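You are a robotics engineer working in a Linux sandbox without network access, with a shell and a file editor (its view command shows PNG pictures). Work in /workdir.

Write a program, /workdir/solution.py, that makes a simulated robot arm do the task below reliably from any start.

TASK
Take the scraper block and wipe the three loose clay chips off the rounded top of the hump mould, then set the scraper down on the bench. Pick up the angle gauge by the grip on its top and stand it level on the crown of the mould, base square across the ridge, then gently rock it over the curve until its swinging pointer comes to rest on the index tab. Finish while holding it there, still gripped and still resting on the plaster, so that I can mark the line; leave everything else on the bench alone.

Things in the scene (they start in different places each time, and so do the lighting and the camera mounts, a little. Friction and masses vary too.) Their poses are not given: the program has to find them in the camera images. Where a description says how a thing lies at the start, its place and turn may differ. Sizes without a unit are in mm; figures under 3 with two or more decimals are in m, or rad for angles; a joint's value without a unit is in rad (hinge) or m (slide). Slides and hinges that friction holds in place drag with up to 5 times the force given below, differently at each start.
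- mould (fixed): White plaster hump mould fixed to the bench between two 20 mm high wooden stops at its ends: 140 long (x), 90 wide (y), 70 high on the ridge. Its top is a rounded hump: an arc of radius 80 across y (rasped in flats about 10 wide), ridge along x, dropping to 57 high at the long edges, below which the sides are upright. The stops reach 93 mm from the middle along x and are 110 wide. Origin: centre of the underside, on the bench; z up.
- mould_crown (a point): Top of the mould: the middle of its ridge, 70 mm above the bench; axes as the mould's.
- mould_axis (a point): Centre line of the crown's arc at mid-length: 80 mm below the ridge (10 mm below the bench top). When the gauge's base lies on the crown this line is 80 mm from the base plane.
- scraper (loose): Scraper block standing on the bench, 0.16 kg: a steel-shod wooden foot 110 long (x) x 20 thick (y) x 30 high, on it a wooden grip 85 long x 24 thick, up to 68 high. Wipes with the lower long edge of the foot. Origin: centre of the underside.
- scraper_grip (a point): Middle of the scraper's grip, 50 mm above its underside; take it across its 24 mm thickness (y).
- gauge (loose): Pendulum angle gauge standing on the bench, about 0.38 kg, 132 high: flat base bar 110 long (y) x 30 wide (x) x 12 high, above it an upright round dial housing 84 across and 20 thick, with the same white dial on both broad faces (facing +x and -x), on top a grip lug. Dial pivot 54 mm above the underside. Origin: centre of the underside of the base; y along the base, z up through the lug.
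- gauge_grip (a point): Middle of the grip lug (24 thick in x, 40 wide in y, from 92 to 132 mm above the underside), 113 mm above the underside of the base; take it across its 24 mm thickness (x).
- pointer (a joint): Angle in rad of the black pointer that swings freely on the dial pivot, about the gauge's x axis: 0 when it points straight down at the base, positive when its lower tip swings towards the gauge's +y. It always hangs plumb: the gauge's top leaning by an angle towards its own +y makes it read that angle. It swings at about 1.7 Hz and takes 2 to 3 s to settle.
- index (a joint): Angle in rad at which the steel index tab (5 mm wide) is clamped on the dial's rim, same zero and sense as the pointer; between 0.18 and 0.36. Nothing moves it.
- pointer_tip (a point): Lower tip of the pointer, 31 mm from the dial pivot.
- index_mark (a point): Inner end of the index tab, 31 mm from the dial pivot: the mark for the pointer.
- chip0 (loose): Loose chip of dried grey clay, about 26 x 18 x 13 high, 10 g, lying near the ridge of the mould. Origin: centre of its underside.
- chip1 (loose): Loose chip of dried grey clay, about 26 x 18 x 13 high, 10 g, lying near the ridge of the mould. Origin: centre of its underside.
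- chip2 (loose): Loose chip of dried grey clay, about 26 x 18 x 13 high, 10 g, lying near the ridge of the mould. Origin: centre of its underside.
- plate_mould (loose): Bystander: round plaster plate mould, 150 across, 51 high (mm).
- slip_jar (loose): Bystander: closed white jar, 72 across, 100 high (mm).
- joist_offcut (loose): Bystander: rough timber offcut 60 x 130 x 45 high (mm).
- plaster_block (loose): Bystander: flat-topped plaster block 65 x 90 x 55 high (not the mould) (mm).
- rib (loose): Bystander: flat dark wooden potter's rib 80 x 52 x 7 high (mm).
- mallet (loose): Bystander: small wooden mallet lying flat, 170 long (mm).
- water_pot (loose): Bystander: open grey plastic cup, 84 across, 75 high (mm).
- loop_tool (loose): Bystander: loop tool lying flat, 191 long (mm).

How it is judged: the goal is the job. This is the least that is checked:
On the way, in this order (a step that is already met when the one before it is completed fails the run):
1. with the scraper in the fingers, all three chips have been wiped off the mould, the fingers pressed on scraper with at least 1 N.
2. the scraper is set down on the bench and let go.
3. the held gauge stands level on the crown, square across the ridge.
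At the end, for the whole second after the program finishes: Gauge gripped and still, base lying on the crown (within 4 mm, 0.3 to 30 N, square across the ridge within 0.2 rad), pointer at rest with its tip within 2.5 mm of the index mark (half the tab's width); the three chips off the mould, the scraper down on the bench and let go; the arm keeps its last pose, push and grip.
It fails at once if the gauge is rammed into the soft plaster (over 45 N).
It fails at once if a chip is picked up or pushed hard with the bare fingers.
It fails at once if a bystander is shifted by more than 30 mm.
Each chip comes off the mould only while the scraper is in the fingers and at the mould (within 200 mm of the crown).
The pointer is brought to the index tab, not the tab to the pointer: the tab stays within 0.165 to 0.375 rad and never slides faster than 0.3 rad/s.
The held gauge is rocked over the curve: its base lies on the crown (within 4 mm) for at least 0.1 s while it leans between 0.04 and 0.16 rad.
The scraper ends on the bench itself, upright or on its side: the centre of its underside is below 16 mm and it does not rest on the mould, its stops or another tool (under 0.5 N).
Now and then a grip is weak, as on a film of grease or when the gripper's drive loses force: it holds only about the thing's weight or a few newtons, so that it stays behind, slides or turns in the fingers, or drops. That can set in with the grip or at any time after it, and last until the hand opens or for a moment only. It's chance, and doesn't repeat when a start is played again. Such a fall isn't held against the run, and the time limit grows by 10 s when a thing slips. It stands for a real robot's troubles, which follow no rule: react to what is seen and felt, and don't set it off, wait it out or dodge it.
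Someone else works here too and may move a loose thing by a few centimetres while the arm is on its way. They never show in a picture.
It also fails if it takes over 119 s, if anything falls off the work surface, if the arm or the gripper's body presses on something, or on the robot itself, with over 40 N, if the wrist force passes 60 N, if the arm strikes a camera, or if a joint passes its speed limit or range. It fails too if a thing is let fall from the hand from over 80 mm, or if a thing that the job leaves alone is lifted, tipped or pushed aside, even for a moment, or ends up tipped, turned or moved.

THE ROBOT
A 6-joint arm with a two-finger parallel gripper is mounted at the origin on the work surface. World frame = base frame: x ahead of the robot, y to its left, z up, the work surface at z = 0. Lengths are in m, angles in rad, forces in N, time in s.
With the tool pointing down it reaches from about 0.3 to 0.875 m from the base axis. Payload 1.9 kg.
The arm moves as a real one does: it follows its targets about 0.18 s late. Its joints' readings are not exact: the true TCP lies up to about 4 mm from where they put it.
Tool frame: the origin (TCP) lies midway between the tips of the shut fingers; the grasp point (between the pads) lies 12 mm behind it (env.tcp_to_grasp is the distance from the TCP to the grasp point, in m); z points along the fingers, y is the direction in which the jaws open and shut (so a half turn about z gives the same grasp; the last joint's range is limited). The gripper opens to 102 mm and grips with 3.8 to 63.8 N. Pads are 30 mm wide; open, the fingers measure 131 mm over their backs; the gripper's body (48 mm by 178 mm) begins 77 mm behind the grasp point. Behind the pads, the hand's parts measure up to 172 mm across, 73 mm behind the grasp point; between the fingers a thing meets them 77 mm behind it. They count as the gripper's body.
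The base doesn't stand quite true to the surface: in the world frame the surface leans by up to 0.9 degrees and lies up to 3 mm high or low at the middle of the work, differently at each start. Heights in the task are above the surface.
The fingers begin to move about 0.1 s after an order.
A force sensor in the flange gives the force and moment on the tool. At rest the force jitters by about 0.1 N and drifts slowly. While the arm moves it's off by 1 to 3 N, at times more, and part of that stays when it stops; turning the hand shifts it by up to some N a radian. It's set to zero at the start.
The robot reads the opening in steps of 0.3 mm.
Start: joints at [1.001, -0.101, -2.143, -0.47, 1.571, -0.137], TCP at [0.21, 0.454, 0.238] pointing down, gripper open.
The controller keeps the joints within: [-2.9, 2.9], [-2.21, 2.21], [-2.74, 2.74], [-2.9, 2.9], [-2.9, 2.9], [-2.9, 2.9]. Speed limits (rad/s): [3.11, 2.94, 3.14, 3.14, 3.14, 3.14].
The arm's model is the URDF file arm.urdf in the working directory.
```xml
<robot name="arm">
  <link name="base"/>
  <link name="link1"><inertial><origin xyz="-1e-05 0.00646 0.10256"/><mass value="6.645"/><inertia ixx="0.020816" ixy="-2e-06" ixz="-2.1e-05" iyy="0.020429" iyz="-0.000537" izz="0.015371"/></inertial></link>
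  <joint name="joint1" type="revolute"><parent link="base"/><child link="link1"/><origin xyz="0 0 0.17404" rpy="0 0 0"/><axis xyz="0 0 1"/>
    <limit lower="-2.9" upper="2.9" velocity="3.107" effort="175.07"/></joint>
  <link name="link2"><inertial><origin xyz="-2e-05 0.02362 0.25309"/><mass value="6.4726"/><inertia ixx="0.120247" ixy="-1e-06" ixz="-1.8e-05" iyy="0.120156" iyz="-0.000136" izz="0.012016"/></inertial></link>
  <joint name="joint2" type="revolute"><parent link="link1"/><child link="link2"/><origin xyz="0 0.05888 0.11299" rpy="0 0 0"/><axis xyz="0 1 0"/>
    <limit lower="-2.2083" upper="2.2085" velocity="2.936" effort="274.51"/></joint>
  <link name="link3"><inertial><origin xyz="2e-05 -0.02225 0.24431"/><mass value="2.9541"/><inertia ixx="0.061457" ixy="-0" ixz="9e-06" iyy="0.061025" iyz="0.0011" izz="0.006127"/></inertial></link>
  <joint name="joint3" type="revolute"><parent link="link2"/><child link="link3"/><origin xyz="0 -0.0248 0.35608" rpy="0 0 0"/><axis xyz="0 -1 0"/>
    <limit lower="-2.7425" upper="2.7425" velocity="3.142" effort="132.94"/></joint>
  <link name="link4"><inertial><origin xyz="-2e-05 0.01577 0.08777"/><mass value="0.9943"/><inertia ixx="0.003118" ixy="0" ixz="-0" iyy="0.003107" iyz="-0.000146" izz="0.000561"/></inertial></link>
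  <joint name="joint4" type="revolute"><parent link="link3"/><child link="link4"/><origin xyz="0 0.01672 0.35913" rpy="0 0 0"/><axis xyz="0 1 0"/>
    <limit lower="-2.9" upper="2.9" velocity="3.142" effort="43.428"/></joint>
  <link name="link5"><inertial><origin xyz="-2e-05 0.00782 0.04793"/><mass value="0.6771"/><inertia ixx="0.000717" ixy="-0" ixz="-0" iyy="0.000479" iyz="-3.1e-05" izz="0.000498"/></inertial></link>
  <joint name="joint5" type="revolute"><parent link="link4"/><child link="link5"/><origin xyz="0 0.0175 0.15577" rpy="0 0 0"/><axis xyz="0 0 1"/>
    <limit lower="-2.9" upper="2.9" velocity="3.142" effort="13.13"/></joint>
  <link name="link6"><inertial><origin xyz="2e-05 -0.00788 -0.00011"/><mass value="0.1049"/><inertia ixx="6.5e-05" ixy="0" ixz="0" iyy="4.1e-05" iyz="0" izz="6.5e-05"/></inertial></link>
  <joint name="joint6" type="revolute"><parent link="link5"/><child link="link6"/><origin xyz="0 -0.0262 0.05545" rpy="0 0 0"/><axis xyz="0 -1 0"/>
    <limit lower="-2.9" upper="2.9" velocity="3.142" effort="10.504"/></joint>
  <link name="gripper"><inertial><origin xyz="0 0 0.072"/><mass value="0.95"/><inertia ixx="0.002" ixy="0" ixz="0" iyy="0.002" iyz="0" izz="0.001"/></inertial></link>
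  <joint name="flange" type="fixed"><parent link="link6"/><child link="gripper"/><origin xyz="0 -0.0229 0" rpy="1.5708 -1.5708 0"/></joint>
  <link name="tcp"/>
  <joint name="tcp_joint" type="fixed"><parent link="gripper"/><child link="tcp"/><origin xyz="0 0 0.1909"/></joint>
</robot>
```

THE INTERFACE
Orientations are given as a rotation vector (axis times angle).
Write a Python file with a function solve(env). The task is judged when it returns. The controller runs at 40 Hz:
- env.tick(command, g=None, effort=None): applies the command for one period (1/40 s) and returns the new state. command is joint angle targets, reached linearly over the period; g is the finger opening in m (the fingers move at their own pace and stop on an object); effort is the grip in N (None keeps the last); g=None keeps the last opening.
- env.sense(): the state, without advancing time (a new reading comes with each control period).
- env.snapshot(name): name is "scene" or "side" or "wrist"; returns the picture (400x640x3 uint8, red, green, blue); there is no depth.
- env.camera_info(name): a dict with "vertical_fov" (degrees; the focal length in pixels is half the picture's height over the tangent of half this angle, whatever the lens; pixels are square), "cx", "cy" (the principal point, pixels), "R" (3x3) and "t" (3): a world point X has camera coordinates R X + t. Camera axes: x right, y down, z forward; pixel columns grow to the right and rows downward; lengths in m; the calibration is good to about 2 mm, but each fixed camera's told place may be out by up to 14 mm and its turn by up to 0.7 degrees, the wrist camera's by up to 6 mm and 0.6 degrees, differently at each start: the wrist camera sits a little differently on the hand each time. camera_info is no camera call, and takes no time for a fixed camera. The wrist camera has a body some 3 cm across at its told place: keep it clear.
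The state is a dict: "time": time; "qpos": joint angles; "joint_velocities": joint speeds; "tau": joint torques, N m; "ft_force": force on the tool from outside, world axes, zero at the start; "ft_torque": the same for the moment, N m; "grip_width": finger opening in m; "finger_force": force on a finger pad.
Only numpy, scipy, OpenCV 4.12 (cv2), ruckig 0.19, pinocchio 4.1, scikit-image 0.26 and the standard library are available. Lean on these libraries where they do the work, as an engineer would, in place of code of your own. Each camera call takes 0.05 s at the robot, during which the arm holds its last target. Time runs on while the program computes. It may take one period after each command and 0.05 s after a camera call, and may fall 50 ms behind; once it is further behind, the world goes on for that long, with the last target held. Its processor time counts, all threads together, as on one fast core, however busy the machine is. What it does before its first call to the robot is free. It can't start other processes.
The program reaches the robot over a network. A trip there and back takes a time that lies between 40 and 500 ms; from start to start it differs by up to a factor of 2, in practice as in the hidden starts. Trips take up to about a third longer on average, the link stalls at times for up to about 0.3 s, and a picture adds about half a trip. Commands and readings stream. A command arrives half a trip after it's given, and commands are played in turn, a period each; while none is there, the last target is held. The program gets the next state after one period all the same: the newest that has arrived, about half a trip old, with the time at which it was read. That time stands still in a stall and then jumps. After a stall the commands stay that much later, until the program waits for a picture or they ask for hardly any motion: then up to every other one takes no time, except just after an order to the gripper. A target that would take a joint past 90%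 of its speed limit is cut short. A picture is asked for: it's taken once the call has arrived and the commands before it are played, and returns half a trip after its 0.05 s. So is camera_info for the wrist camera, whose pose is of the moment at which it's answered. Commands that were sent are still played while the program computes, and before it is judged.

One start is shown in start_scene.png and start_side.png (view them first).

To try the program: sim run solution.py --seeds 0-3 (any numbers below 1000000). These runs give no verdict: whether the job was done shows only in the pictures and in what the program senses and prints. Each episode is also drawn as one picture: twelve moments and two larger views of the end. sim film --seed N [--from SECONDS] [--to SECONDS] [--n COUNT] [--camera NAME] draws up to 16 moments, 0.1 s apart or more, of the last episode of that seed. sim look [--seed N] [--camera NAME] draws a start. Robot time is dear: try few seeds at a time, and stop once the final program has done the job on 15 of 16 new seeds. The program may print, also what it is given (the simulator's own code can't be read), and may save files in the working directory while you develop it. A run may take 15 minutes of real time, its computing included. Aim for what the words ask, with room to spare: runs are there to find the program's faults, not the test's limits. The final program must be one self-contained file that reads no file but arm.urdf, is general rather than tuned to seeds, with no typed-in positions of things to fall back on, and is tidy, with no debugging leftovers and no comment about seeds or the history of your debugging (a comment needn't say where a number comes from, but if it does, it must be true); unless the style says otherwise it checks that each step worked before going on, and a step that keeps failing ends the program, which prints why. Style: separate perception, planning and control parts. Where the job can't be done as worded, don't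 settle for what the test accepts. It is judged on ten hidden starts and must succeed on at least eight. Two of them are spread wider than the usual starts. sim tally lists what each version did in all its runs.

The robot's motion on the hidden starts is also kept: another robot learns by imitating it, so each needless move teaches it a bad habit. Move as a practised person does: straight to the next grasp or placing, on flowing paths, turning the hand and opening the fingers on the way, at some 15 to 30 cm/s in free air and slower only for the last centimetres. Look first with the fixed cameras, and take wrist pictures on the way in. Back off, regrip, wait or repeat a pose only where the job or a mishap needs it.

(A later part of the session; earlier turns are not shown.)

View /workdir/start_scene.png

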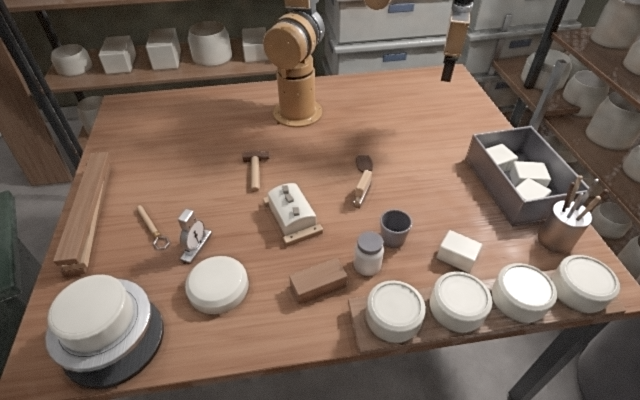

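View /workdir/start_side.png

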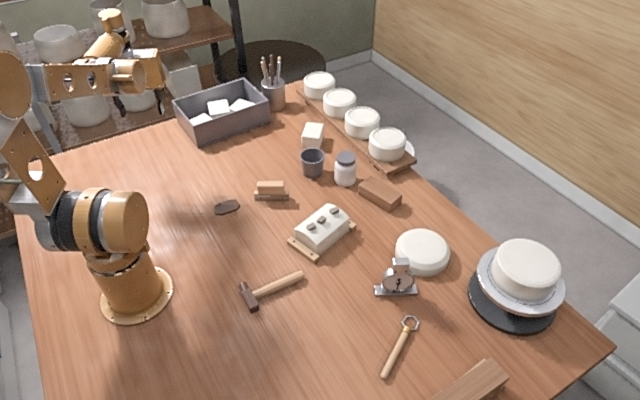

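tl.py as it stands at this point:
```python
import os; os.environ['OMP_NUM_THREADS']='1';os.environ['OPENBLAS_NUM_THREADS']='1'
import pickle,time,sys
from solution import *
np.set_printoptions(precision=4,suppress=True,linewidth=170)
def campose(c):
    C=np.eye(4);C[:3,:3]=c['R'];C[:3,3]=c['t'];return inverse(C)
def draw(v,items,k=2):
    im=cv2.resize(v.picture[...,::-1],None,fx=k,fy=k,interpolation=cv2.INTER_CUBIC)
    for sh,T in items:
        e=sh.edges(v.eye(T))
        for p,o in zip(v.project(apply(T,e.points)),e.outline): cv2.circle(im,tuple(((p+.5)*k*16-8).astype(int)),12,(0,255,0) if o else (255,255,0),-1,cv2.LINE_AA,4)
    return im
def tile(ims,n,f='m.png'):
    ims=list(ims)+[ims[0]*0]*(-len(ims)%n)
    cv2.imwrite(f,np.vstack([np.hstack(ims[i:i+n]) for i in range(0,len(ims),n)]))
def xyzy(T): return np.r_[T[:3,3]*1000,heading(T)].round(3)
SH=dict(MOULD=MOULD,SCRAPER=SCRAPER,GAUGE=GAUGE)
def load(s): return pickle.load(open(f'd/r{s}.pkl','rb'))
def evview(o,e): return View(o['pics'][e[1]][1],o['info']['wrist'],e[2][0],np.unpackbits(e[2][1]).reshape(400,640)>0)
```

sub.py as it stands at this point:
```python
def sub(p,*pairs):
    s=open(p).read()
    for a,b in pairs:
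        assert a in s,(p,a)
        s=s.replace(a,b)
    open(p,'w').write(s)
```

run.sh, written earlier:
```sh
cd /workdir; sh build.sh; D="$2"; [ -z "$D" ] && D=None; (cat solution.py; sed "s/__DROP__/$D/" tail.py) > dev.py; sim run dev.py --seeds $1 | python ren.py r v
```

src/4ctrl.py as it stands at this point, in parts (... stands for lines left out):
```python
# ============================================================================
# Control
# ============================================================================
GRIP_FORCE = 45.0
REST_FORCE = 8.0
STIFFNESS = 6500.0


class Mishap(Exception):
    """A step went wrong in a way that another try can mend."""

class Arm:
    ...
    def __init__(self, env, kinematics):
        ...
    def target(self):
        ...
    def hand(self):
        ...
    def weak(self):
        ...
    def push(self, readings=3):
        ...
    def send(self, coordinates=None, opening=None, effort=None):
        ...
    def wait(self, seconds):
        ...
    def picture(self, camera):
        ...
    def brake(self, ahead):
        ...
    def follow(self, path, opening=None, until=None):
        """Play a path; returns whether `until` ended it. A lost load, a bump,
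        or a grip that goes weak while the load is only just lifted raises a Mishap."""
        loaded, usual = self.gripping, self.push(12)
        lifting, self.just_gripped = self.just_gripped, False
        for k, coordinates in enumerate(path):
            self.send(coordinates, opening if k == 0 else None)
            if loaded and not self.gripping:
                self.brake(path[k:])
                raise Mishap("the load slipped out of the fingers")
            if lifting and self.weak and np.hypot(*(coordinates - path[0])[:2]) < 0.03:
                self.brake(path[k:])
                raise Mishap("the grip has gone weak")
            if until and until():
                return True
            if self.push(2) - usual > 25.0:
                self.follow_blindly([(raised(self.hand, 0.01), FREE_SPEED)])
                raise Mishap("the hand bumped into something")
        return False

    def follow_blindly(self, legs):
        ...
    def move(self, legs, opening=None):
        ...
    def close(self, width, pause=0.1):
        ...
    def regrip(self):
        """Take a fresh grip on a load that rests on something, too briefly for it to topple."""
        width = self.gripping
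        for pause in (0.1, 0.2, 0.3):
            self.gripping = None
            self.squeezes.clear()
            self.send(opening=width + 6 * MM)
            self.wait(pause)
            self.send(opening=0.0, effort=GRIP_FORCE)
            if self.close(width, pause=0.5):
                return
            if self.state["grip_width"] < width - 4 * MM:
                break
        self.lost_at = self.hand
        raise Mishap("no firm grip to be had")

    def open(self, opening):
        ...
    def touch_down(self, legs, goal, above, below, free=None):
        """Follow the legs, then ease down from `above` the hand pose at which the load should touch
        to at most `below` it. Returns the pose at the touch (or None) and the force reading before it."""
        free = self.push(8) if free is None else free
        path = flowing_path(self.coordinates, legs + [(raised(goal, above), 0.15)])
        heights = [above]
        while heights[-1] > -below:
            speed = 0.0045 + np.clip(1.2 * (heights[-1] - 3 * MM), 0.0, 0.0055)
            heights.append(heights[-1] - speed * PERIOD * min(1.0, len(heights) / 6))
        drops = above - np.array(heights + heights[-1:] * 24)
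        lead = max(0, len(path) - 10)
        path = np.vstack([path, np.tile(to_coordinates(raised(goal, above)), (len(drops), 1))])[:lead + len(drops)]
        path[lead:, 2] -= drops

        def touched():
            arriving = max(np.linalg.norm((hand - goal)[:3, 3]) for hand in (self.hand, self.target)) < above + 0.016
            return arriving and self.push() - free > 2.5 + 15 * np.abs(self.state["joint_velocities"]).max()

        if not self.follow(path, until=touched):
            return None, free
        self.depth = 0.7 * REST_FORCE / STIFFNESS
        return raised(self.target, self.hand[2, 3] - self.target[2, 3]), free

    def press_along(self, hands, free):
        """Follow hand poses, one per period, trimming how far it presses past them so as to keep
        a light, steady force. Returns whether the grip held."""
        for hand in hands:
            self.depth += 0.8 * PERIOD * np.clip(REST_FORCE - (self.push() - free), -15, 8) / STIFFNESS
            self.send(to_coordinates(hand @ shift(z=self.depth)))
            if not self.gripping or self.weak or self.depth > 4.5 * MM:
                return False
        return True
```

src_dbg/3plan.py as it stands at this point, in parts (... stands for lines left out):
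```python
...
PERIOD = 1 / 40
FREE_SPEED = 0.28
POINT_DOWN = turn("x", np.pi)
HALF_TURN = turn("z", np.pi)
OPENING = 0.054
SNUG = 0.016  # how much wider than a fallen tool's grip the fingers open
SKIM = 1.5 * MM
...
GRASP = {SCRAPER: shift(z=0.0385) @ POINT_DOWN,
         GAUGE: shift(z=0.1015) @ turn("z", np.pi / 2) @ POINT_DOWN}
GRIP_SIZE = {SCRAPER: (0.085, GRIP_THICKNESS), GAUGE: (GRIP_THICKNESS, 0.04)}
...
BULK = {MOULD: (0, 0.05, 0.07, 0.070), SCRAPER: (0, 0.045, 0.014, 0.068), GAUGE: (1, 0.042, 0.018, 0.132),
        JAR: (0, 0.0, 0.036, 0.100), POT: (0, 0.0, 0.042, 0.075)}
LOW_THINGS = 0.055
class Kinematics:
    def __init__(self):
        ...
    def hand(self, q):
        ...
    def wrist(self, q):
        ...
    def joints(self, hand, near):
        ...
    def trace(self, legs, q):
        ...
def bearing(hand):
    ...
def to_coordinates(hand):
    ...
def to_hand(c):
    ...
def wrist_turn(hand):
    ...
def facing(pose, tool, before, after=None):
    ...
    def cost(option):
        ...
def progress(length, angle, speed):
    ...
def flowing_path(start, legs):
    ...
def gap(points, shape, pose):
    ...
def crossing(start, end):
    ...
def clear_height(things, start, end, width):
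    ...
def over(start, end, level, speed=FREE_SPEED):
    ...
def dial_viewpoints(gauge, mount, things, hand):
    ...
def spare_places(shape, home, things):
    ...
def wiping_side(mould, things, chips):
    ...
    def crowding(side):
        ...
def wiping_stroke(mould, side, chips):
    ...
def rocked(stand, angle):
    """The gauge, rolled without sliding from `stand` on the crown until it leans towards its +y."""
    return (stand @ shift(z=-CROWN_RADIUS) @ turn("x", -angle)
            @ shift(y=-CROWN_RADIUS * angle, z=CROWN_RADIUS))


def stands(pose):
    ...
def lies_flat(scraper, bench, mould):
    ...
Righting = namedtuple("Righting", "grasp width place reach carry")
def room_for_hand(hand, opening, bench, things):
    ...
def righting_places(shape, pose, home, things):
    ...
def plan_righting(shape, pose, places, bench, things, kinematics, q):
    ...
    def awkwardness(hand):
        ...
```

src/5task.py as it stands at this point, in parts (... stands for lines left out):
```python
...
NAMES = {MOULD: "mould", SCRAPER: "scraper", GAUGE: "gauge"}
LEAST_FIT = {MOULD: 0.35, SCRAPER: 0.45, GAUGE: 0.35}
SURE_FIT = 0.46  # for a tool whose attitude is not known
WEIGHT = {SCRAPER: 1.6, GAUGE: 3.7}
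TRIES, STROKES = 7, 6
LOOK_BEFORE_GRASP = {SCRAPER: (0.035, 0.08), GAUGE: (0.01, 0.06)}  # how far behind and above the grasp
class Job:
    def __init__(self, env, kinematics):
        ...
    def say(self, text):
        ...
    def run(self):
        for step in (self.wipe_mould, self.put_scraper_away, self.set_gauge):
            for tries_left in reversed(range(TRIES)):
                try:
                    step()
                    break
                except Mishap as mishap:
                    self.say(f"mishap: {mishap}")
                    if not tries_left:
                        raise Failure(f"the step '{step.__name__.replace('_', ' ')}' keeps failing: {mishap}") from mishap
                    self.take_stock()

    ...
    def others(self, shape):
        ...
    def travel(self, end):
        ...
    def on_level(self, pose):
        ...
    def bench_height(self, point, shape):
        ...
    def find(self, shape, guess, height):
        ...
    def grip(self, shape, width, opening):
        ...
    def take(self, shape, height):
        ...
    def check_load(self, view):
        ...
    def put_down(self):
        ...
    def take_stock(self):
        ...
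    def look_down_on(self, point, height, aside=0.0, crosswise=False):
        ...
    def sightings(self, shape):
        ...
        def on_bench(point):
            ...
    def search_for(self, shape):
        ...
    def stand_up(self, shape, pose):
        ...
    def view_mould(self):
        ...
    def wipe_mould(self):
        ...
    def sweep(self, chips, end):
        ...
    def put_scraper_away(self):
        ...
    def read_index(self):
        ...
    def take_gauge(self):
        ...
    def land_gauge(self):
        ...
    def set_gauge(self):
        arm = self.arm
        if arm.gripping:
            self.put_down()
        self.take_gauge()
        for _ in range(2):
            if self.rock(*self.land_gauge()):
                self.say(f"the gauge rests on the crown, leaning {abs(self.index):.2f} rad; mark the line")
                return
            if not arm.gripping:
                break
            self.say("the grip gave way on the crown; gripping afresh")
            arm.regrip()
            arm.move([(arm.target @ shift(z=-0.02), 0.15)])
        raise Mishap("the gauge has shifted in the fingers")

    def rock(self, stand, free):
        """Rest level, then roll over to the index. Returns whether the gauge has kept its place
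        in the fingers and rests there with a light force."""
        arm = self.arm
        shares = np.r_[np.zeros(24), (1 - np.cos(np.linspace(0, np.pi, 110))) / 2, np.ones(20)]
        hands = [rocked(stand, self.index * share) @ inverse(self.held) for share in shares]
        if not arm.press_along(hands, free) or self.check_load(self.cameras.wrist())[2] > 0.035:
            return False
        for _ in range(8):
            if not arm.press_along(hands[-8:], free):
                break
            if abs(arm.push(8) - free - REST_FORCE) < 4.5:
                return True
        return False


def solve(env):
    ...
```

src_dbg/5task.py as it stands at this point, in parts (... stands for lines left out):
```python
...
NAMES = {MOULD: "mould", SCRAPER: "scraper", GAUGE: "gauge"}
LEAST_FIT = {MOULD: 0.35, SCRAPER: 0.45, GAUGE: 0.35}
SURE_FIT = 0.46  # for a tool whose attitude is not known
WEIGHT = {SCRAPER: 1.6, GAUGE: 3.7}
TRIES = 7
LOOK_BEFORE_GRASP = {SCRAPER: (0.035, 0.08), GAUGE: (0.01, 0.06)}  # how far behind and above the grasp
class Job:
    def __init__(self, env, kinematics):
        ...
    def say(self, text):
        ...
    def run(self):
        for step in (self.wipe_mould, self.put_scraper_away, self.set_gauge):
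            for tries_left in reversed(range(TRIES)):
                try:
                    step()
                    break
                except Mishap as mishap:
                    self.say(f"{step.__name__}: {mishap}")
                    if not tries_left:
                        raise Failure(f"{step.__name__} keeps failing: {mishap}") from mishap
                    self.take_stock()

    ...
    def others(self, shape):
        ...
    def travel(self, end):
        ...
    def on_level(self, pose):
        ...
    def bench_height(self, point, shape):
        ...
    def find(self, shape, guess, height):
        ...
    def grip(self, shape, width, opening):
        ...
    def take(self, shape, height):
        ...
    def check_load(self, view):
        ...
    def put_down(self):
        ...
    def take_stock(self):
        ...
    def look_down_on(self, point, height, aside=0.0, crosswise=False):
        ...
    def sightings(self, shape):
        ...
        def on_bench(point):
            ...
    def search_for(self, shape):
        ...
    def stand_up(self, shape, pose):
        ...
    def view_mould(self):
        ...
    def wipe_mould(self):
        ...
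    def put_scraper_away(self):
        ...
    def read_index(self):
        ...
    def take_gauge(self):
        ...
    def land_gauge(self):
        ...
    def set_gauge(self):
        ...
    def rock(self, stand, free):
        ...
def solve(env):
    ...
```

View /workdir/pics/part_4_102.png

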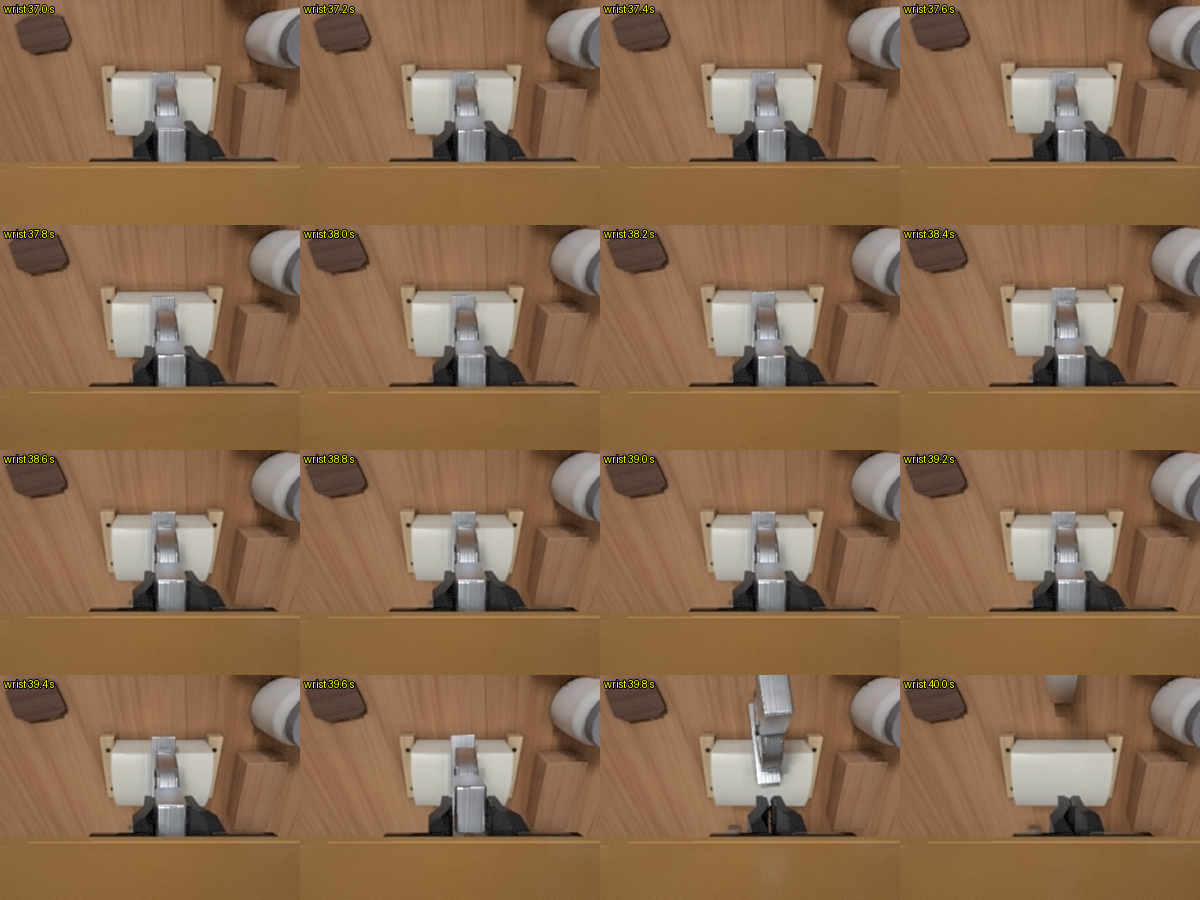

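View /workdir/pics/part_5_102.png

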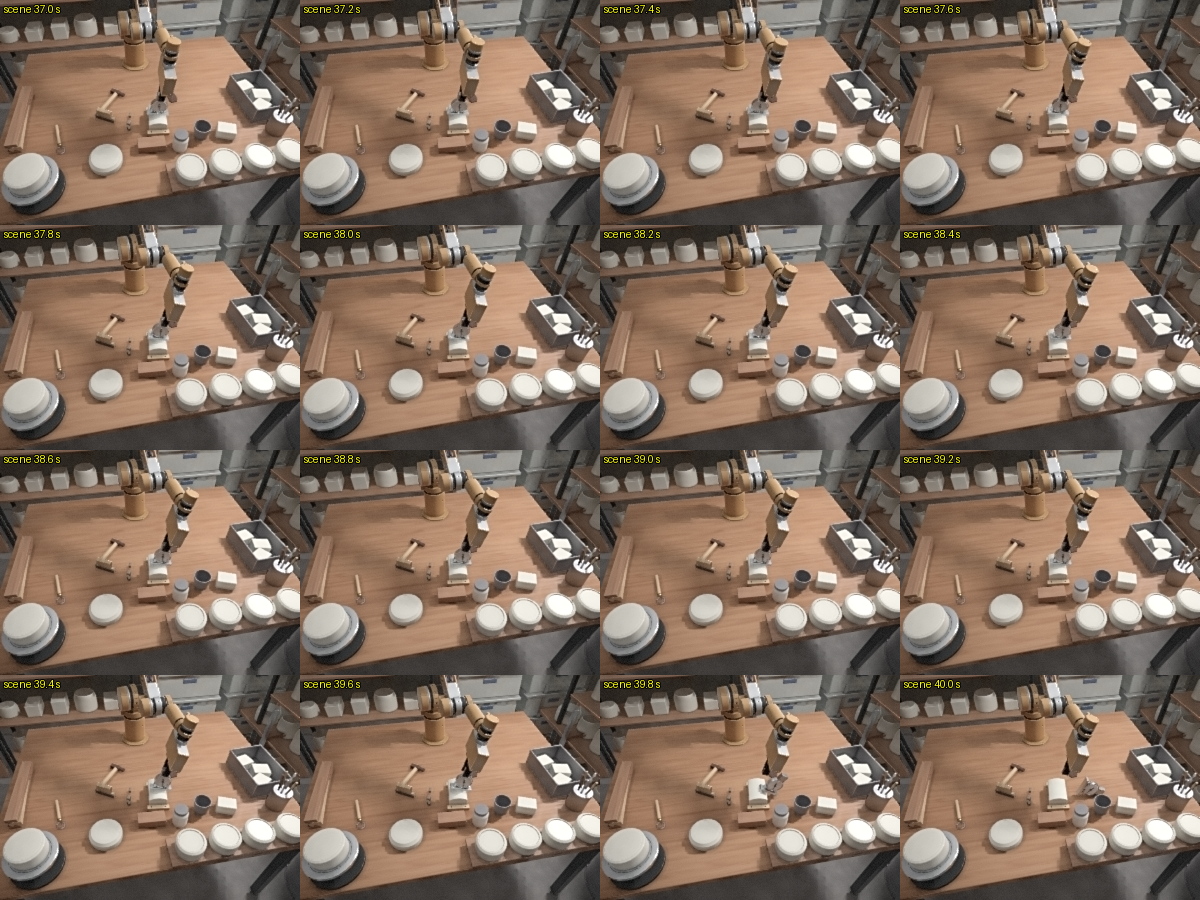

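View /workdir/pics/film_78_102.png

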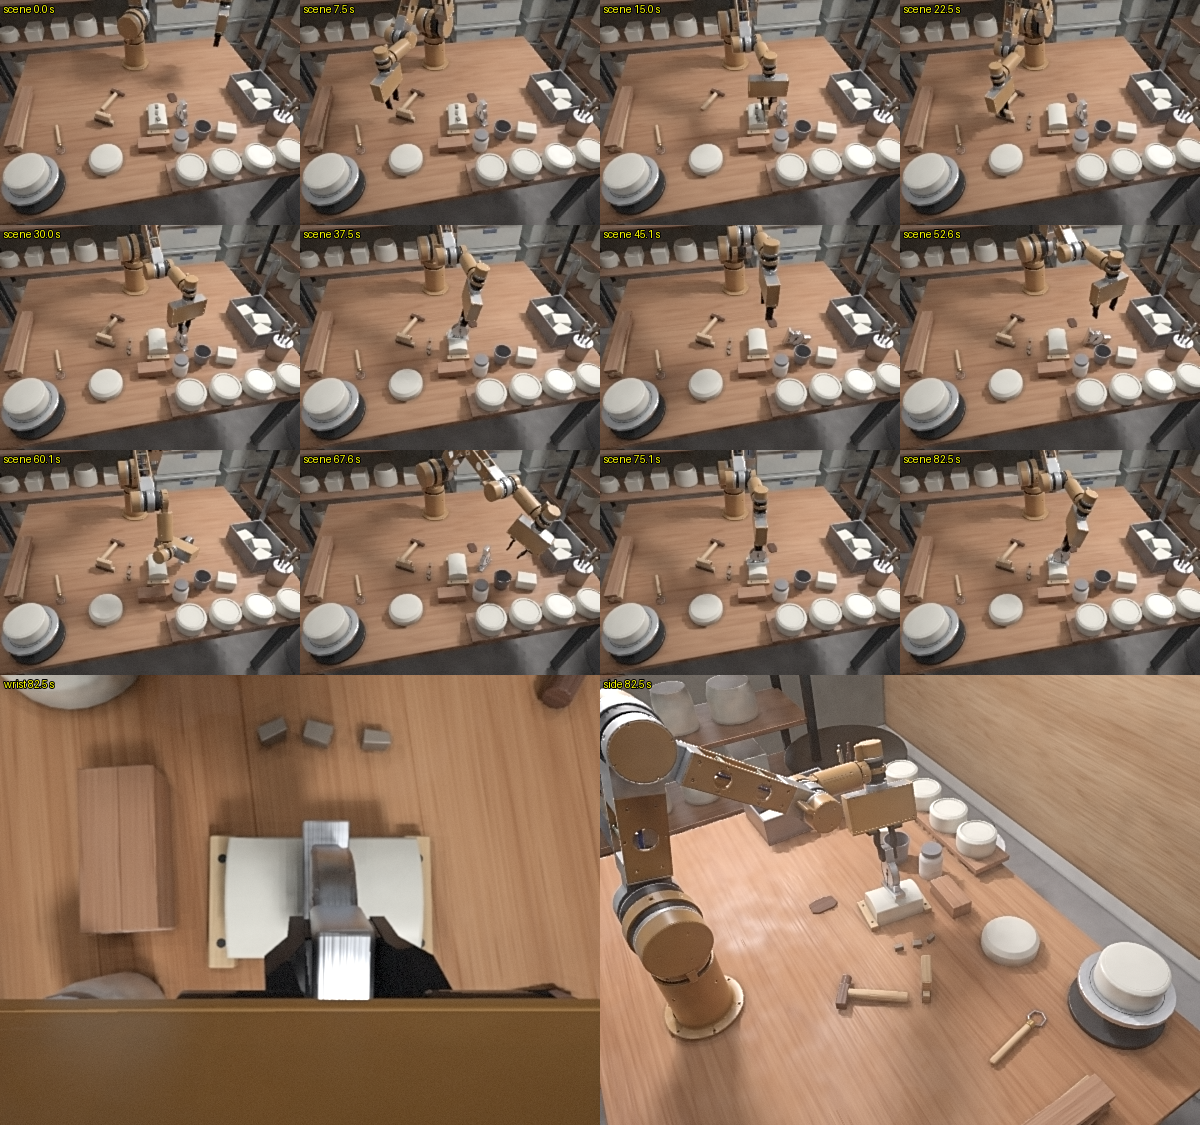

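```bash
cd /workdir && sh run.sh 102 | grep -v drawn; cat > t20.py <<'EOF'
from tl import *
K=Kinematics()
for s in sys.argv[1:]:
    o=load(s);L=o['log']
    H=[K.hand(r['qpos']) for *_,r in L];le=np.array([lean(h) for h in H])
    F=np.array([h[:3,:3].T@r['ft_force'] for h,(*_,r) in zip(H,L)]);M=np.array([h[:3,:3].T@r['ft_torque'] for h,(*_,r) in zip(H,L)])
    ff=np.array([r['finger_force'] for *_,r in L]);z=np.array([h[2,3] for h in H])
    hov=[e for e in o['ev'] if e[0]=='locate_in_hand' and e[3][0]=='GAUGE']
    out=[]
    for a,b in zip(hov,hov[1:]):
        i,j=o['pics'][a[1]][3],o['pics'][b[1]][3]
        if le[i]>.05 or le[j-1]<.1: continue
        f=F[i:j]-F[i+4:i+14].mean(0);m=M[i:j]-M[i+4:i+14].mean(0)
        mg=m[:,1]-0.179*f[:,0]
        tr=np.arcsin((b[5][0]@inverse(a[5][0]))[0,2])
        print(s,'lean',le[j-1].round(2),'turn',tr.round(3),'Fx',f[-140::14,0].round(1),'push',(-f[-140::14,2]).round(0),'M',mg[-140::14].round(2))
    v=[e for e in o['ev'] if e[0]=='read_dial'];
    if v:
        i=o['pics'][v[0][1]][3];j=o['pics'][v[0][1]+1][3];print('     tilt offset',(F[i-4:i].mean(0)-F[j-4:j].mean(0)).round(1))
EOF
python t20.py 102 3 4 5 6 7 8 9 10 11 12 21 22 23 24 25 26
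```

```text
seed 102: ran (40.9 s, 3.01 s of it while the program computed)
  peaks (forces smoothed over 0.04 s; joint_speed as a share of its limit): {'wrist_N': 17.07, 'joint_speed': 0.68}; upsets: ['scraper was moved 26 mm at 6.2 s']
  printed:
     18.0 s  the mould is clear
     22.7 s  the scraper is on the bench
     39.1 s  the gauge rests on the crown, leaning 0.32 rad; mark the line
1 run
102 lean 0.32 turn 0.016 Fx [ 0.   0.2  0.2 -0.  -0.5 -0.9 -0.8 -0.3 -0.7 -0.3] push [10. 10.  9. 11. 11. 11. 10. 10. 10. 10.] M [-0.06  0.02  0.04  0.01  0.13  0.19  0.2   0.26  0.4   0.45]
     tilt offset [ 0.9  0.6 -0.2]
3 lean 0.31 turn -0.013 Fx [ 0.3  0.2  0.4  0.1 -0.4  1.   0.4  1.4  1.8  1.8] push [10.  9.  9. 11. 10.  9.  9. 10. 10. 10.] M [-0.08 -0.07 -0.06  0.03  0.28  0.22  0.53  0.54  0.64  0.69]
     tilt offset [-0.9 -0.3 -0.2]
4 lean 0.28 turn -0.015 Fx [-0.  -0.1 -0.3  0.2  0.1  0.5  0.4  1.5  1.5  1.7] push [13. 12.  9.  9. 10. 10. 11.  9. 10.  9.] M [0.01 0.07 0.2  0.23 0.3  0.31 0.42 0.45 0.49 0.54]
     tilt offset [0.7 0.7 1.1]
5 lean 0.35 turn -0.002 Fx [ 0.2  0.1 -0.4 -0.6 -0.8 -2.9 -3.8 -4.  -4.7 -4.8] push [10.  9.  9. 11. 11. 10. 11. 10. 14. 14.] M [-0.    0.01 -0.25 -0.22 -0.43 -0.41 -0.56 -0.66 -0.72 -0.8 ]
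     tilt offset [-0.7 -3.3  0.6]
6 lean 0.29 turn -0.006 Fx [ 0.3 -0.5  0.3  0.2 -0.3 -0.8 -1.1 -1.8 -1.4 -1.1] push [ 9.  9.  9. 10. 10.  9. 10. 10. 10.  8.] M [0.09 0.08 0.18 0.17 0.25 0.33 0.37 0.41 0.47 0.54]
     tilt offset [-0.8 -0.6  1.9]
7 lean 0.27 turn 0.003 Fx [ 0.1  0.5 -0.8  0.1 -0.2  0.4  0.2  0.2  0.5  0.2] push [ 8. 10. 10. 10. 11. 11. 10. 10. 11. 11.] M [-0.05 -0.   -0.21 -0.13 -0.18 -0.24 -0.22 -0.2  -0.28 -0.33]
     tilt offset [-1.1  1.1  0. ]
8 lean 0.24 turn -0.003 Fx [ 0.3  0.3 -0.4 -0.1  0.1 -0.3  0.6  0.4  0.5 -0. ] push [ 8.  9. 10. 10. 10.  9. 11. 12. 11. 10.] M [ 0.04  0.14 -0.03 -0.12 -0.17 -0.11 -0.21 -0.03 -0.27 -0.2 ]
     tilt offset [-1.5  2.8  0.4]
9 lean 0.36 turn -0.003 Fx [-0.3 -0.7 -0.6 -0.7 -1.3 -1.9 -2.3 -3.  -3.2 -3.8] push [9. 8. 8. 9. 8. 9. 8. 9. 9. 9.] M [-0.07 -0.03 -0.15 -0.13 -0.2  -0.43 -0.6  -0.66 -0.74 -0.73]
     tilt offset [-0.1  1.   1.2]
10 lean 0.26 turn 0.002 Fx [-0.9 -1.1 -1.6 -1.5 -0.6 -1.1  0.2  1.3  0.8  0.9] push [11.  9.  9. 10. 10.  8.  8.  9.  9.  9.] M [ 0.06  0.02 -0.16 -0.18 -0.34 -0.26 -0.3  -0.32 -0.39 -0.46]
     tilt offset [-0.2  0.2  0.7]
11 lean 0.3 turn -0.005 Fx [-0.2 -0.4 -0.6  0.2  0.3  0.4  0.   0.1 -1.  -1.6] push [ 8.  8.  8. 10. 12. 11. 12. 12. 11. 10.] M [-0.06 -0.09 -0.06 -0.12 -0.04 -0.08  0.02 -0.04 -0.1  -0.19]
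     tilt offset [ 0.2 -1.6 -1. ]
12 lean 0.37 turn -0.005 Fx [-1.2  0.5 -0.4 -0.1  0.2  0.9  1.2  1.2  1.   1. ] push [18. 10.  9.  9. 10. 10. 10. 11. 10. 10.] M [-0.26  0.06 -0.18 -0.1  -0.23 -0.37 -0.48 -0.55 -0.58 -0.69]
     tilt offset [ 0.1  1.2 -0.3]
21 lean 0.27 turn -0.005 Fx [ 0.   0.1 -0.3  0.8  1.2  1.7  2.   1.3  1.3  1.4] push [11. 11.  7.  9. 10.  9. 10.  9.  9.  9.] M [ 0.   -0.   -0.19 -0.12 -0.15 -0.27 -0.36 -0.33 -0.47 -0.56]
     tilt offset [ 0.  -1.5  0.3]
22 lean 0.27 turn 0.001 Fx [-0.1  0.1 -0.5 -0.6 -0.6 -0.4 -1.6 -1.  -1.3 -1.2] push [11.  9.  8.  9. 11.  9. 10. 10. 11. 10.] M [0.1  0.01 0.01 0.05 0.06 0.03 0.27 0.27 0.43 0.45]
     tilt offset [ 0.4 -0.1  0.1]
23 lean 0.19 turn -0.006 Fx [ 0.  -0.1 -0.3  0.2 -0.1 -0.2 -0.1  0.1  0.1 -0.1] push [10.  8.  8. 10.  9.  8.  8.  8.  8.  8.] M [-0.01 -0.06 -0.04 -0.12 -0.19 -0.16 -0.24 -0.31 -0.33 -0.32]
     tilt offset [-0.9 -0.7  2.7]
24 lean 0.33 turn 0.137 Fx [-0.2 -0.5  0.6 -1.1 -0.6 -0.  -0.3 -0.1  0.1  0.2] push [ 9.  9.  9. 10. 11. 10. 11.  9. 10. 10.] M [-0.07 -0.01  0.18  0.15  0.16  0.14  0.28  0.36  0.38  0.38]
24 lean 0.33 turn 0.002 Fx [ 0.2  0.4 -0.9  1.   0.5  0.9  1.4  0.9  0.3  0.1] push [ 8.  9.  9. 10. 11. 12. 13. 11. 11.  9.] M [-0.07 -0.08 -0.21 -0.21 -0.16 -0.24 -0.3  -0.32 -0.37 -0.43]
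     tilt offset [-0.7  0.5 -1. ]
25 lean 0.33 turn -0.063 Fx [ 1.2  1.   0.6  1.   1.2  1.1  0.4 -0.8 -0.4 -0.8] push [10.  9.  9.  8.  8.  9.  6.  2.  0.  0.] M [ 0.11  0.11 -0.02 -0.06  0.   -0.07 -0.29 -0.35 -0.51 -0.47]
25 lean 0.3 turn -0.003 Fx [ 0.  -0.1 -1.1 -1.1  0.8  0.8  0.5  0.8  0.9  0.8] push [15.  8.  8.  8.  9. 11.  8.  9.  9.  8.] M [ 0.03 -0.04 -0.16 -0.18 -0.18 -0.16 -0.34 -0.39 -0.44 -0.49]
     tilt offset [-0.8 -1.4 -0.2]
26 lean 0.23 turn -0.001 Fx [-0.3  0.5  1.3  0.9  0.2  0.2 -1.  -1.1 -1.1 -1.1] push [10.  8.  9.  9.  9.  8.  9.  9.  9.  8.] M [0.01 0.14 0.26 0.32 0.47 0.47 0.36 0.38 0.42 0.48]
     tilt offset [-1.1 -0.4  0.5]
```

```bash
cd /workdir && python - <<'EOF'
from sub import sub
sub('src/4ctrl.py',('GRIP_FORCE = 45.0\nREST_FORCE = 8.0','GRIP_FORCE = 60.0\nREST_FORCE = 6.0'),
('''Returns whether the grip held."""
        for hand in hands:''','''Returns how many were passed before the grip gave way, if it did."""
        for count, hand in enumerate(hands):'''),('''                return False
        return True''','''                return count
        return len(hands)'''))
sub('src/3plan.py',('''    """The gauge, rolled without sliding from `stand` on the crown until it leans towards its +y."""
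''','''    """The gauge, rolled from `stand` on the crown until it leans towards its +y. The base creeps
    a little downhill, so that friction eases the twist on the fingers instead of adding to it."""
'''),('y=-CROWN_RADIUS * angle,','y=-0.93 * CROWN_RADIUS * angle,'))
sub('src/5task.py',('''            self.say("the grip gave way on the crown; gripping afresh")
            arm.regrip()
''','''            self.say("the grip gave way on the crown")
            if arm.weak:
                arm.regrip()
'''),
('''        in the fingers and rests there with a light force."""''','''        in the fingers and rests there with a light force. A weak grip takes it back to level."""'''),
('''        if not arm.press_along(hands, free) or self.check_load(self.cameras.wrist())[2] > 0.035:
            return False
        for _ in range(8):
            if not arm.press_along(hands[-8:], free):
                break
            if abs(arm.push(8) - free - REST_FORCE) < 4.5:
                return True
        return False
''','''        reached = arm.press_along(hands, free)
        if reached == len(hands) and self.check_load(self.cameras.wrist())[2] < 0.035:
            for _ in range(10):
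                if arm.press_along(hands[-8:], free) < 8:
                    break
                if abs(arm.push(8) - free - REST_FORCE) < 2.5:
                    return True
        if arm.weak:
            arm.move([([hand @ shift(z=arm.depth) for hand in hands[reached - 1::-6] + hands[:1]], 0.04)])
        return False
'''),('hands[reached - 1::-6]','hands[:reached + 1][::-6]'),
('''                        raise Failure(f"the step '{step.__name__.replace('_', ' ')}' keeps failing: {mishap}") from mishap
''','''                        raise Failure(f"{step.__name__} keeps failing: {mishap}") from mishap
'''))
EOF
cat > ih.py <<'EOF'
from tl import *
for s in sys.argv[1:]:
  o=load(s)
  for e in o['ev']:
    if e[0]=='locate_in_hand' and e[3][0]=='GAUGE':
        c=shift(z=.012)@e[5][0]@GRASP[GAUGE]@shift(z=-.012);print(s,round(o['pics'][e[1]][2]['time'],1),(c[[0,2],3]*1000).round(1),c[0,2].round(3),round(e[5][1],2))
EOF
sh run.sh 25 '{2:-8.6}' | grep -v drawn; sh run.sh 9 | grep -v drawn; sh run.sh 5 '{2:-9.3}' | grep -v drawn; python ih.py 25 9 5; python t20.py 25 9 5
```

```text
seed 25: ran (78.57 s, 3.29 s of it while the program computed)
  peaks (forces smoothed over 0.04 s; joint_speed as a share of its limit): {'wrist_N': 14.8, 'joint_speed': 0.66}
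  printed:
     20.2 s  the mould is clear
     24.4 s  the scraper is on the bench
    INJECT weak 40.0
     41.8 s  the grip gave way on the crown
     53.7 s  the grip gave way on the crown
     54.3 s  mishap: the gauge has shifted in the fingers
     76.5 s  the gauge rests on the crown, leaning 0.30 rad; mark the line
1 run
seed 9: ran (45.23 s, 3.02 s of it while the program computed)
  peaks (forces smoothed over 0.04 s; joint_speed as a share of its limit): {'wrist_N': 14.7, 'joint_speed': 0.4}; upsets: ['scraper was moved 22 mm at 6.9 s']
  printed:
     20.3 s  the mould is clear
     25.1 s  the scraper is on the bench
     43.4 s  the gauge rests on the crown, leaning 0.36 rad; mark the line
1 run
seed 5: ran (97.05 s, 7.37 s of it while the program computed)
  peaks (forces smoothed over 0.04 s; joint_speed as a share of its limit): {'wrist_N': 12.77, 'joint_speed': 0.64}
  printed:
     18.7 s  the mould is clear
     24.2 s  the scraper is on the bench
    INJECT weak 40.4333
     42.3 s  the grip gave way on the crown
     43.0 s  mishap: no firm grip to be had
     52.3 s  taking up the fallen gauge
     83.5 s  the grip gave way on the crown
     95.1 s  the gauge rests on the crown, leaning 0.35 rad; mark the line
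1 run
25 34.3 [-0.1 -1.9] 0.011 0.53
25 44.3 [-0.8  0.7] -0.032 0.57
25 51.7 [-0.9  0.9] -0.036 0.55
25 66.8 [-1.  -2.1] 0.013 0.56
25 74.5 [-1.1 -2. ] 0.011 0.5
9 35.9 [-2.8  0.8] 0.014 0.68
9 43.2 [-1.2  2.1] -0.001 0.63
5 33.6 [-0.6 -2.2] 0.014 0.75
5 73.7 [-0.7 -2.2] 0.013 0.71
5 81.5 [0. 2.] 0.002 0.72
5 85.6 [-0.7 -2.2] 0.013 0.73
5 93.3 [0. 2.] 0.002 0.74
25 lean 0.33 turn -0.004 Fx [-1.  -1.  -1.  -0.6  0.8 -0.3  0.5 -0.7  0.2 -0.4] push [11.  8.  9. 10. 14. 13. 11. 12. 12. 12.] M [-0.36 -0.37 -0.41 -0.43 -0.56 -0.44 -0.63 -0.58 -0.9  -0.8 ]
25 lean 0.3 turn -0.001 Fx [-0.2 -0.2  0.2  1.   1.5  1.3  0.4  0.3 -0.6 -0. ] push [ 8.  9.  9.  7.  8. 10.  7.  6.  4.  3.] M [ 0.03 -0.01 -0.08 -0.14 -0.12 -0.06 -0.26 -0.33 -0.28 -0.49]
     tilt offset [-0.9 -0.4 -0.3]
9 lean 0.36 turn -0.015 Fx [ 0.  -0.7 -1.6  0.8  1.3  0.5  0.1 -0.4 -0.1 -0.7] push [10.  9.  8.  7.  8.  9.  8.  7.  7.  6.] M [ 0.14 -0.01 -0.17  0.19  0.04  0.01 -0.05 -0.15 -0.3  -0.25]
     tilt offset [0.3 0.2 2.2]
5 lean 0.35 turn -0.011 Fx [-0.1  0.2 -1.2  0.9  0.3  0.1 -0.8 -2.2 -2.3 -3.7] push [10.  9.  9. 10. 10. 10.  8.  6.  8.  7.] M [-0.02 -0.02 -0.26 -0.08  0.03 -0.02 -0.1  -0.26 -0.33 -0.24]
5 lean 0.35 turn -0.01 Fx [ 0.1  0.4  0.4 -0.1  0.6 -0.5 -1.2 -3.  -3.4 -3.9] push [ 8. 10.  8.  9.  9.  9.  7.  3.  3.  2.] M [-0.01 -0.05 -0.09  0.06  0.02  0.04 -0.13 -0.32 -0.13 -0.19]
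     tilt offset [ 0.1 -1.9  0.4]
```

```bash
cd /workdir && cat > t21.py <<'EOF'
from tl import *
K=Kinematics();ims=[]
for s in sys.argv[1:]:
    o=load(s);L=o['log']
    hov=[e for e in o['ev'] if e[0]=='locate_in_hand' and e[3][0]=='GAUGE']
    for a,b in zip(hov,hov[1:]):
        i,j=o['pics'][a[1]][3],o['pics'][b[1]][3]
        if lean(K.hand(L[i][3]['qpos']))>.05 or lean(K.hand(L[j-1][3]['qpos']))<.1: continue
        S=L[max(i,j-200):j+100];t=np.array([r['time'] for *_,r in S]);t-=t[0]
        pf=lambda r:-K.hand(r['qpos'])[:3,2]@r['ft_force']
        free=np.mean([pf(r) for *_,r in L[i+4:i+14]])
        P=np.array([pf(r) for *_,r in S])-free
        H=[K.hand(c) for c,*_ in S];k0=min(len(H)-1,len(H)-1 if j-200<i else 50);k0=j-154+5-max(i,j-200);ax=H[k0][:3,3]+H[k0][:3,2]*.1815
        d=np.array([(h[:3,3]-ax)@h[:3,2]+.1815 for h in H])*1000
        im=np.full((300,620,3),255,np.uint8)
        for y in range(0,300,25):cv2.line(im,(0,y),(620,y),(220,)*3 if y!=225 else (0,0,0))
        for v,c in((P*10,(0,0,255)),(d*25,(255,0,0)),(np.array([lean(h) for h in H])*500,(0,160,0))):
            cv2.polylines(im,[np.int32(np.c_[t*70,225-v])],False,c)
        cv2.putText(im,f'{s} t={S[0][3]["time"]:.0f} red 2.5N/div blue depth 1mm/div',(3,14),0,.5,(0,0,0));ims.append(im)
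tile(ims,3)
EOF
python t21.py 25 9 5 102 3 12 24
```

View /workdir/m.png

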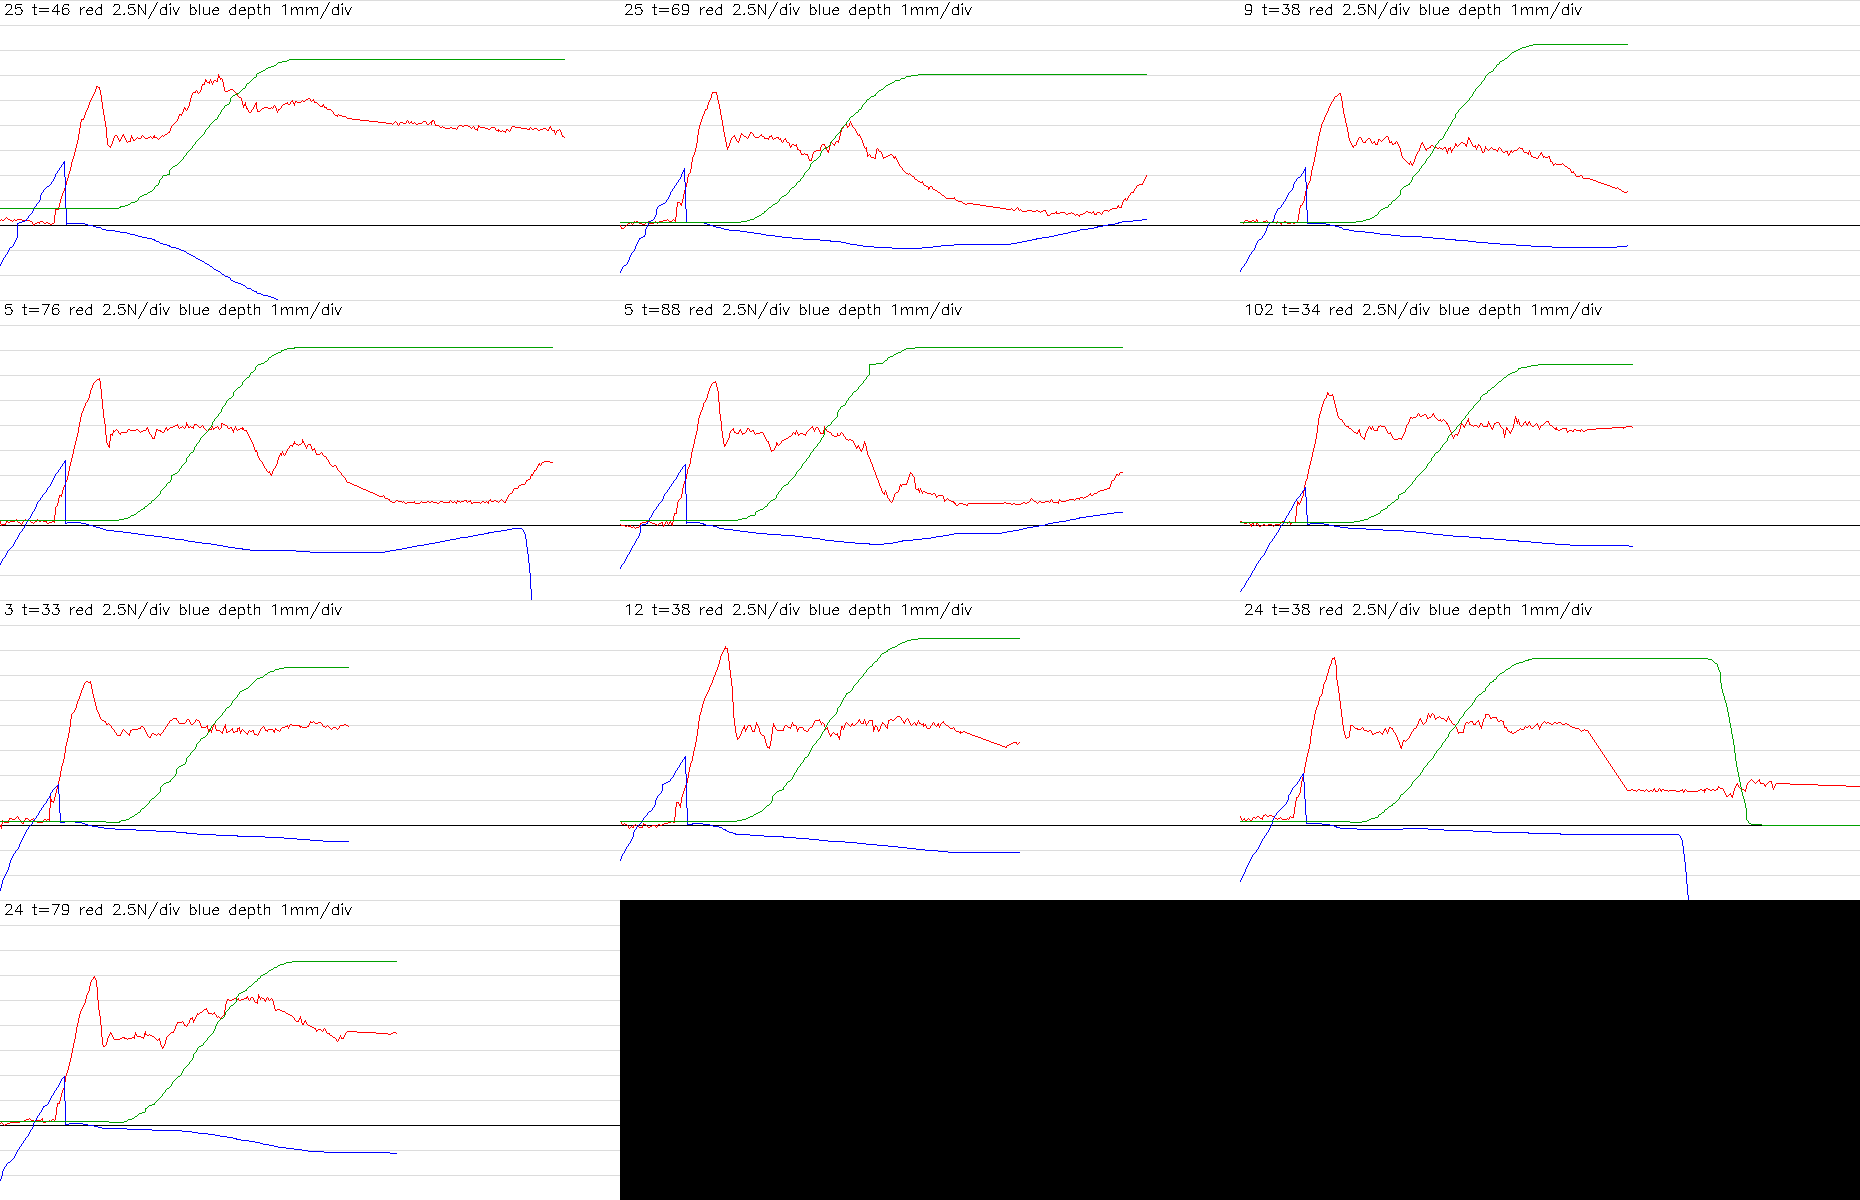

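```bash
cd /workdir && python - <<'EOF'
from sub import sub
sub('src/4ctrl.py',('REST_FORCE = 6.0','REST_FORCE = (7.5, 12.0)  # a band, as trimming to one value hunts through the play in the joints'),
('self.depth = 0.7 * REST_FORCE / STIFFNESS','self.depth = 0.7 * REST_FORCE[0] / STIFFNESS'),
('''            self.depth += 0.8 * PERIOD * np.clip(REST_FORCE - (self.push() - free), -15, 8) / STIFFNESS
''','''            force = self.push() - free
            self.depth += PERIOD * np.clip(np.clip(force, *REST_FORCE) - force, -15, 8) / STIFFNESS
'''),
('(0.1, 0.2, 0.3)','(0.05, 0.15, 0.3)'),('width + 6 * MM)','width + 4 * MM)'))
sub('src/5task.py',('''            for _ in range(10):
                if arm.press_along(hands[-8:], free) < 8:
                    break
                if abs(arm.push(8) - free - REST_FORCE) < 2.5:
                    return True
''','''            for _ in range(10):
                if arm.press_along(hands[-12:], free) < 12:
                    break
                forces = np.array(arm.pushes) - free
                if REST_FORCE[0] - 1.5 < forces.mean() < REST_FORCE[1] + 3 and np.ptp(forces) < 1.2:
                    return True
'''))
EOF
sed -i 's/        k=.%.5f/&/; s/^    w.snapshot(.scene.)$/    for _ in range(40): w.tick(w.log[-1][0])\n    w.snapshot("scene")/' tail.py; tail -5 tail.py
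sh run.sh 5,9,25 | grep -v drawn; python t20.py 25 9 5; python t21.py 25 9 5
```

View /workdir/m.png

```text
    except Exception: print(traceback.format_exc())
    for _ in range(40): w.tick(w.log[-1][0])
    w.snapshot("scene")
    k='%.5f'%abs(w.info['scene']['t'][2]); print('KEY',k)
    pickle.dump(dict(log=w.log,pics=w.pics,info=w.info,ev=w.ev),open(f'/workdir/d/k{k}.pkl','wb'))
seed 5: ran (43.89 s, 3.07 s of it while the program computed)
  peaks (forces smoothed over 0.04 s; joint_speed as a share of its limit): {'wrist_N': 12.68, 'joint_speed': 0.51}
  printed:
     18.6 s  the mould is clear
     24.1 s  the scraper is on the bench
     41.0 s  the gauge rests on the crown, leaning 0.35 rad; mark the line
seed 9: ran (54.84 s, 3.23 s of it while the program computed)
  peaks (forces smoothed over 0.04 s; joint_speed as a share of its limit): {'wrist_N': 14.32, 'joint_speed': 0.4}; upsets: ['scraper was moved 22 mm at 7.0 s']
  printed:
     10.5 s  mishap: the grip has gone weak
     29.1 s  the mould is clear
     33.6 s  the scraper is on the bench
     52.1 s  the gauge rests on the crown, leaning 0.36 rad; mark the line
seed 25: ran (44.73 s, 2.96 s of it while the program computed)
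  peaks (forces smoothed over 0.04 s; joint_speed as a share of its limit): {'wrist_N': 16.77, 'joint_speed': 0.65}
  printed:
     19.7 s  the mould is clear
     24.0 s  the scraper is on the bench
     41.8 s  the gauge rests on the crown, leaning 0.30 rad; mark the line
3 run
25 lean 0.3 turn 0.001 Fx [ 0.  -0.2 -1.5 -1.9  0.1  0.7  0.6  0.4  0.6  0.4] push [15.  9.  9.  9.  9. 10. 10. 10. 10.  9.] M [ 0.03  0.01 -0.12 -0.11 -0.07 -0.01 -0.11 -0.17 -0.3  -0.35]
     tilt offset [0.5 0.7 1.2]
9 lean 0.36 turn -0.013 Fx [ 0.4  0.2 -1.6  0.2  1.3  1.3  0.6  0.5  0.1 -0.1] push [12. 12.  9.  9. 10. 10. 10.  9.  9.  9.] M [ 0.11  0.17 -0.21  0.12  0.16 -0.05 -0.08 -0.23 -0.26 -0.26]
     tilt offset [0.6 0.6 1.4]
5 lean 0.36 turn -0.011 Fx [ 0.2  0.2 -1.1 -0.6 -0.6 -0.5  0.4 -1.1 -0.4 -1. ] push [11.  9.  9. 11. 12. 12. 14. 10. 13. 15.] M [-0.07 -0.04 -0.25 -0.17 -0.11 -0.03 -0.09 -0.13 -0.3  -0.26]
     tilt offset [-0.8 -3.1  0.3]
```

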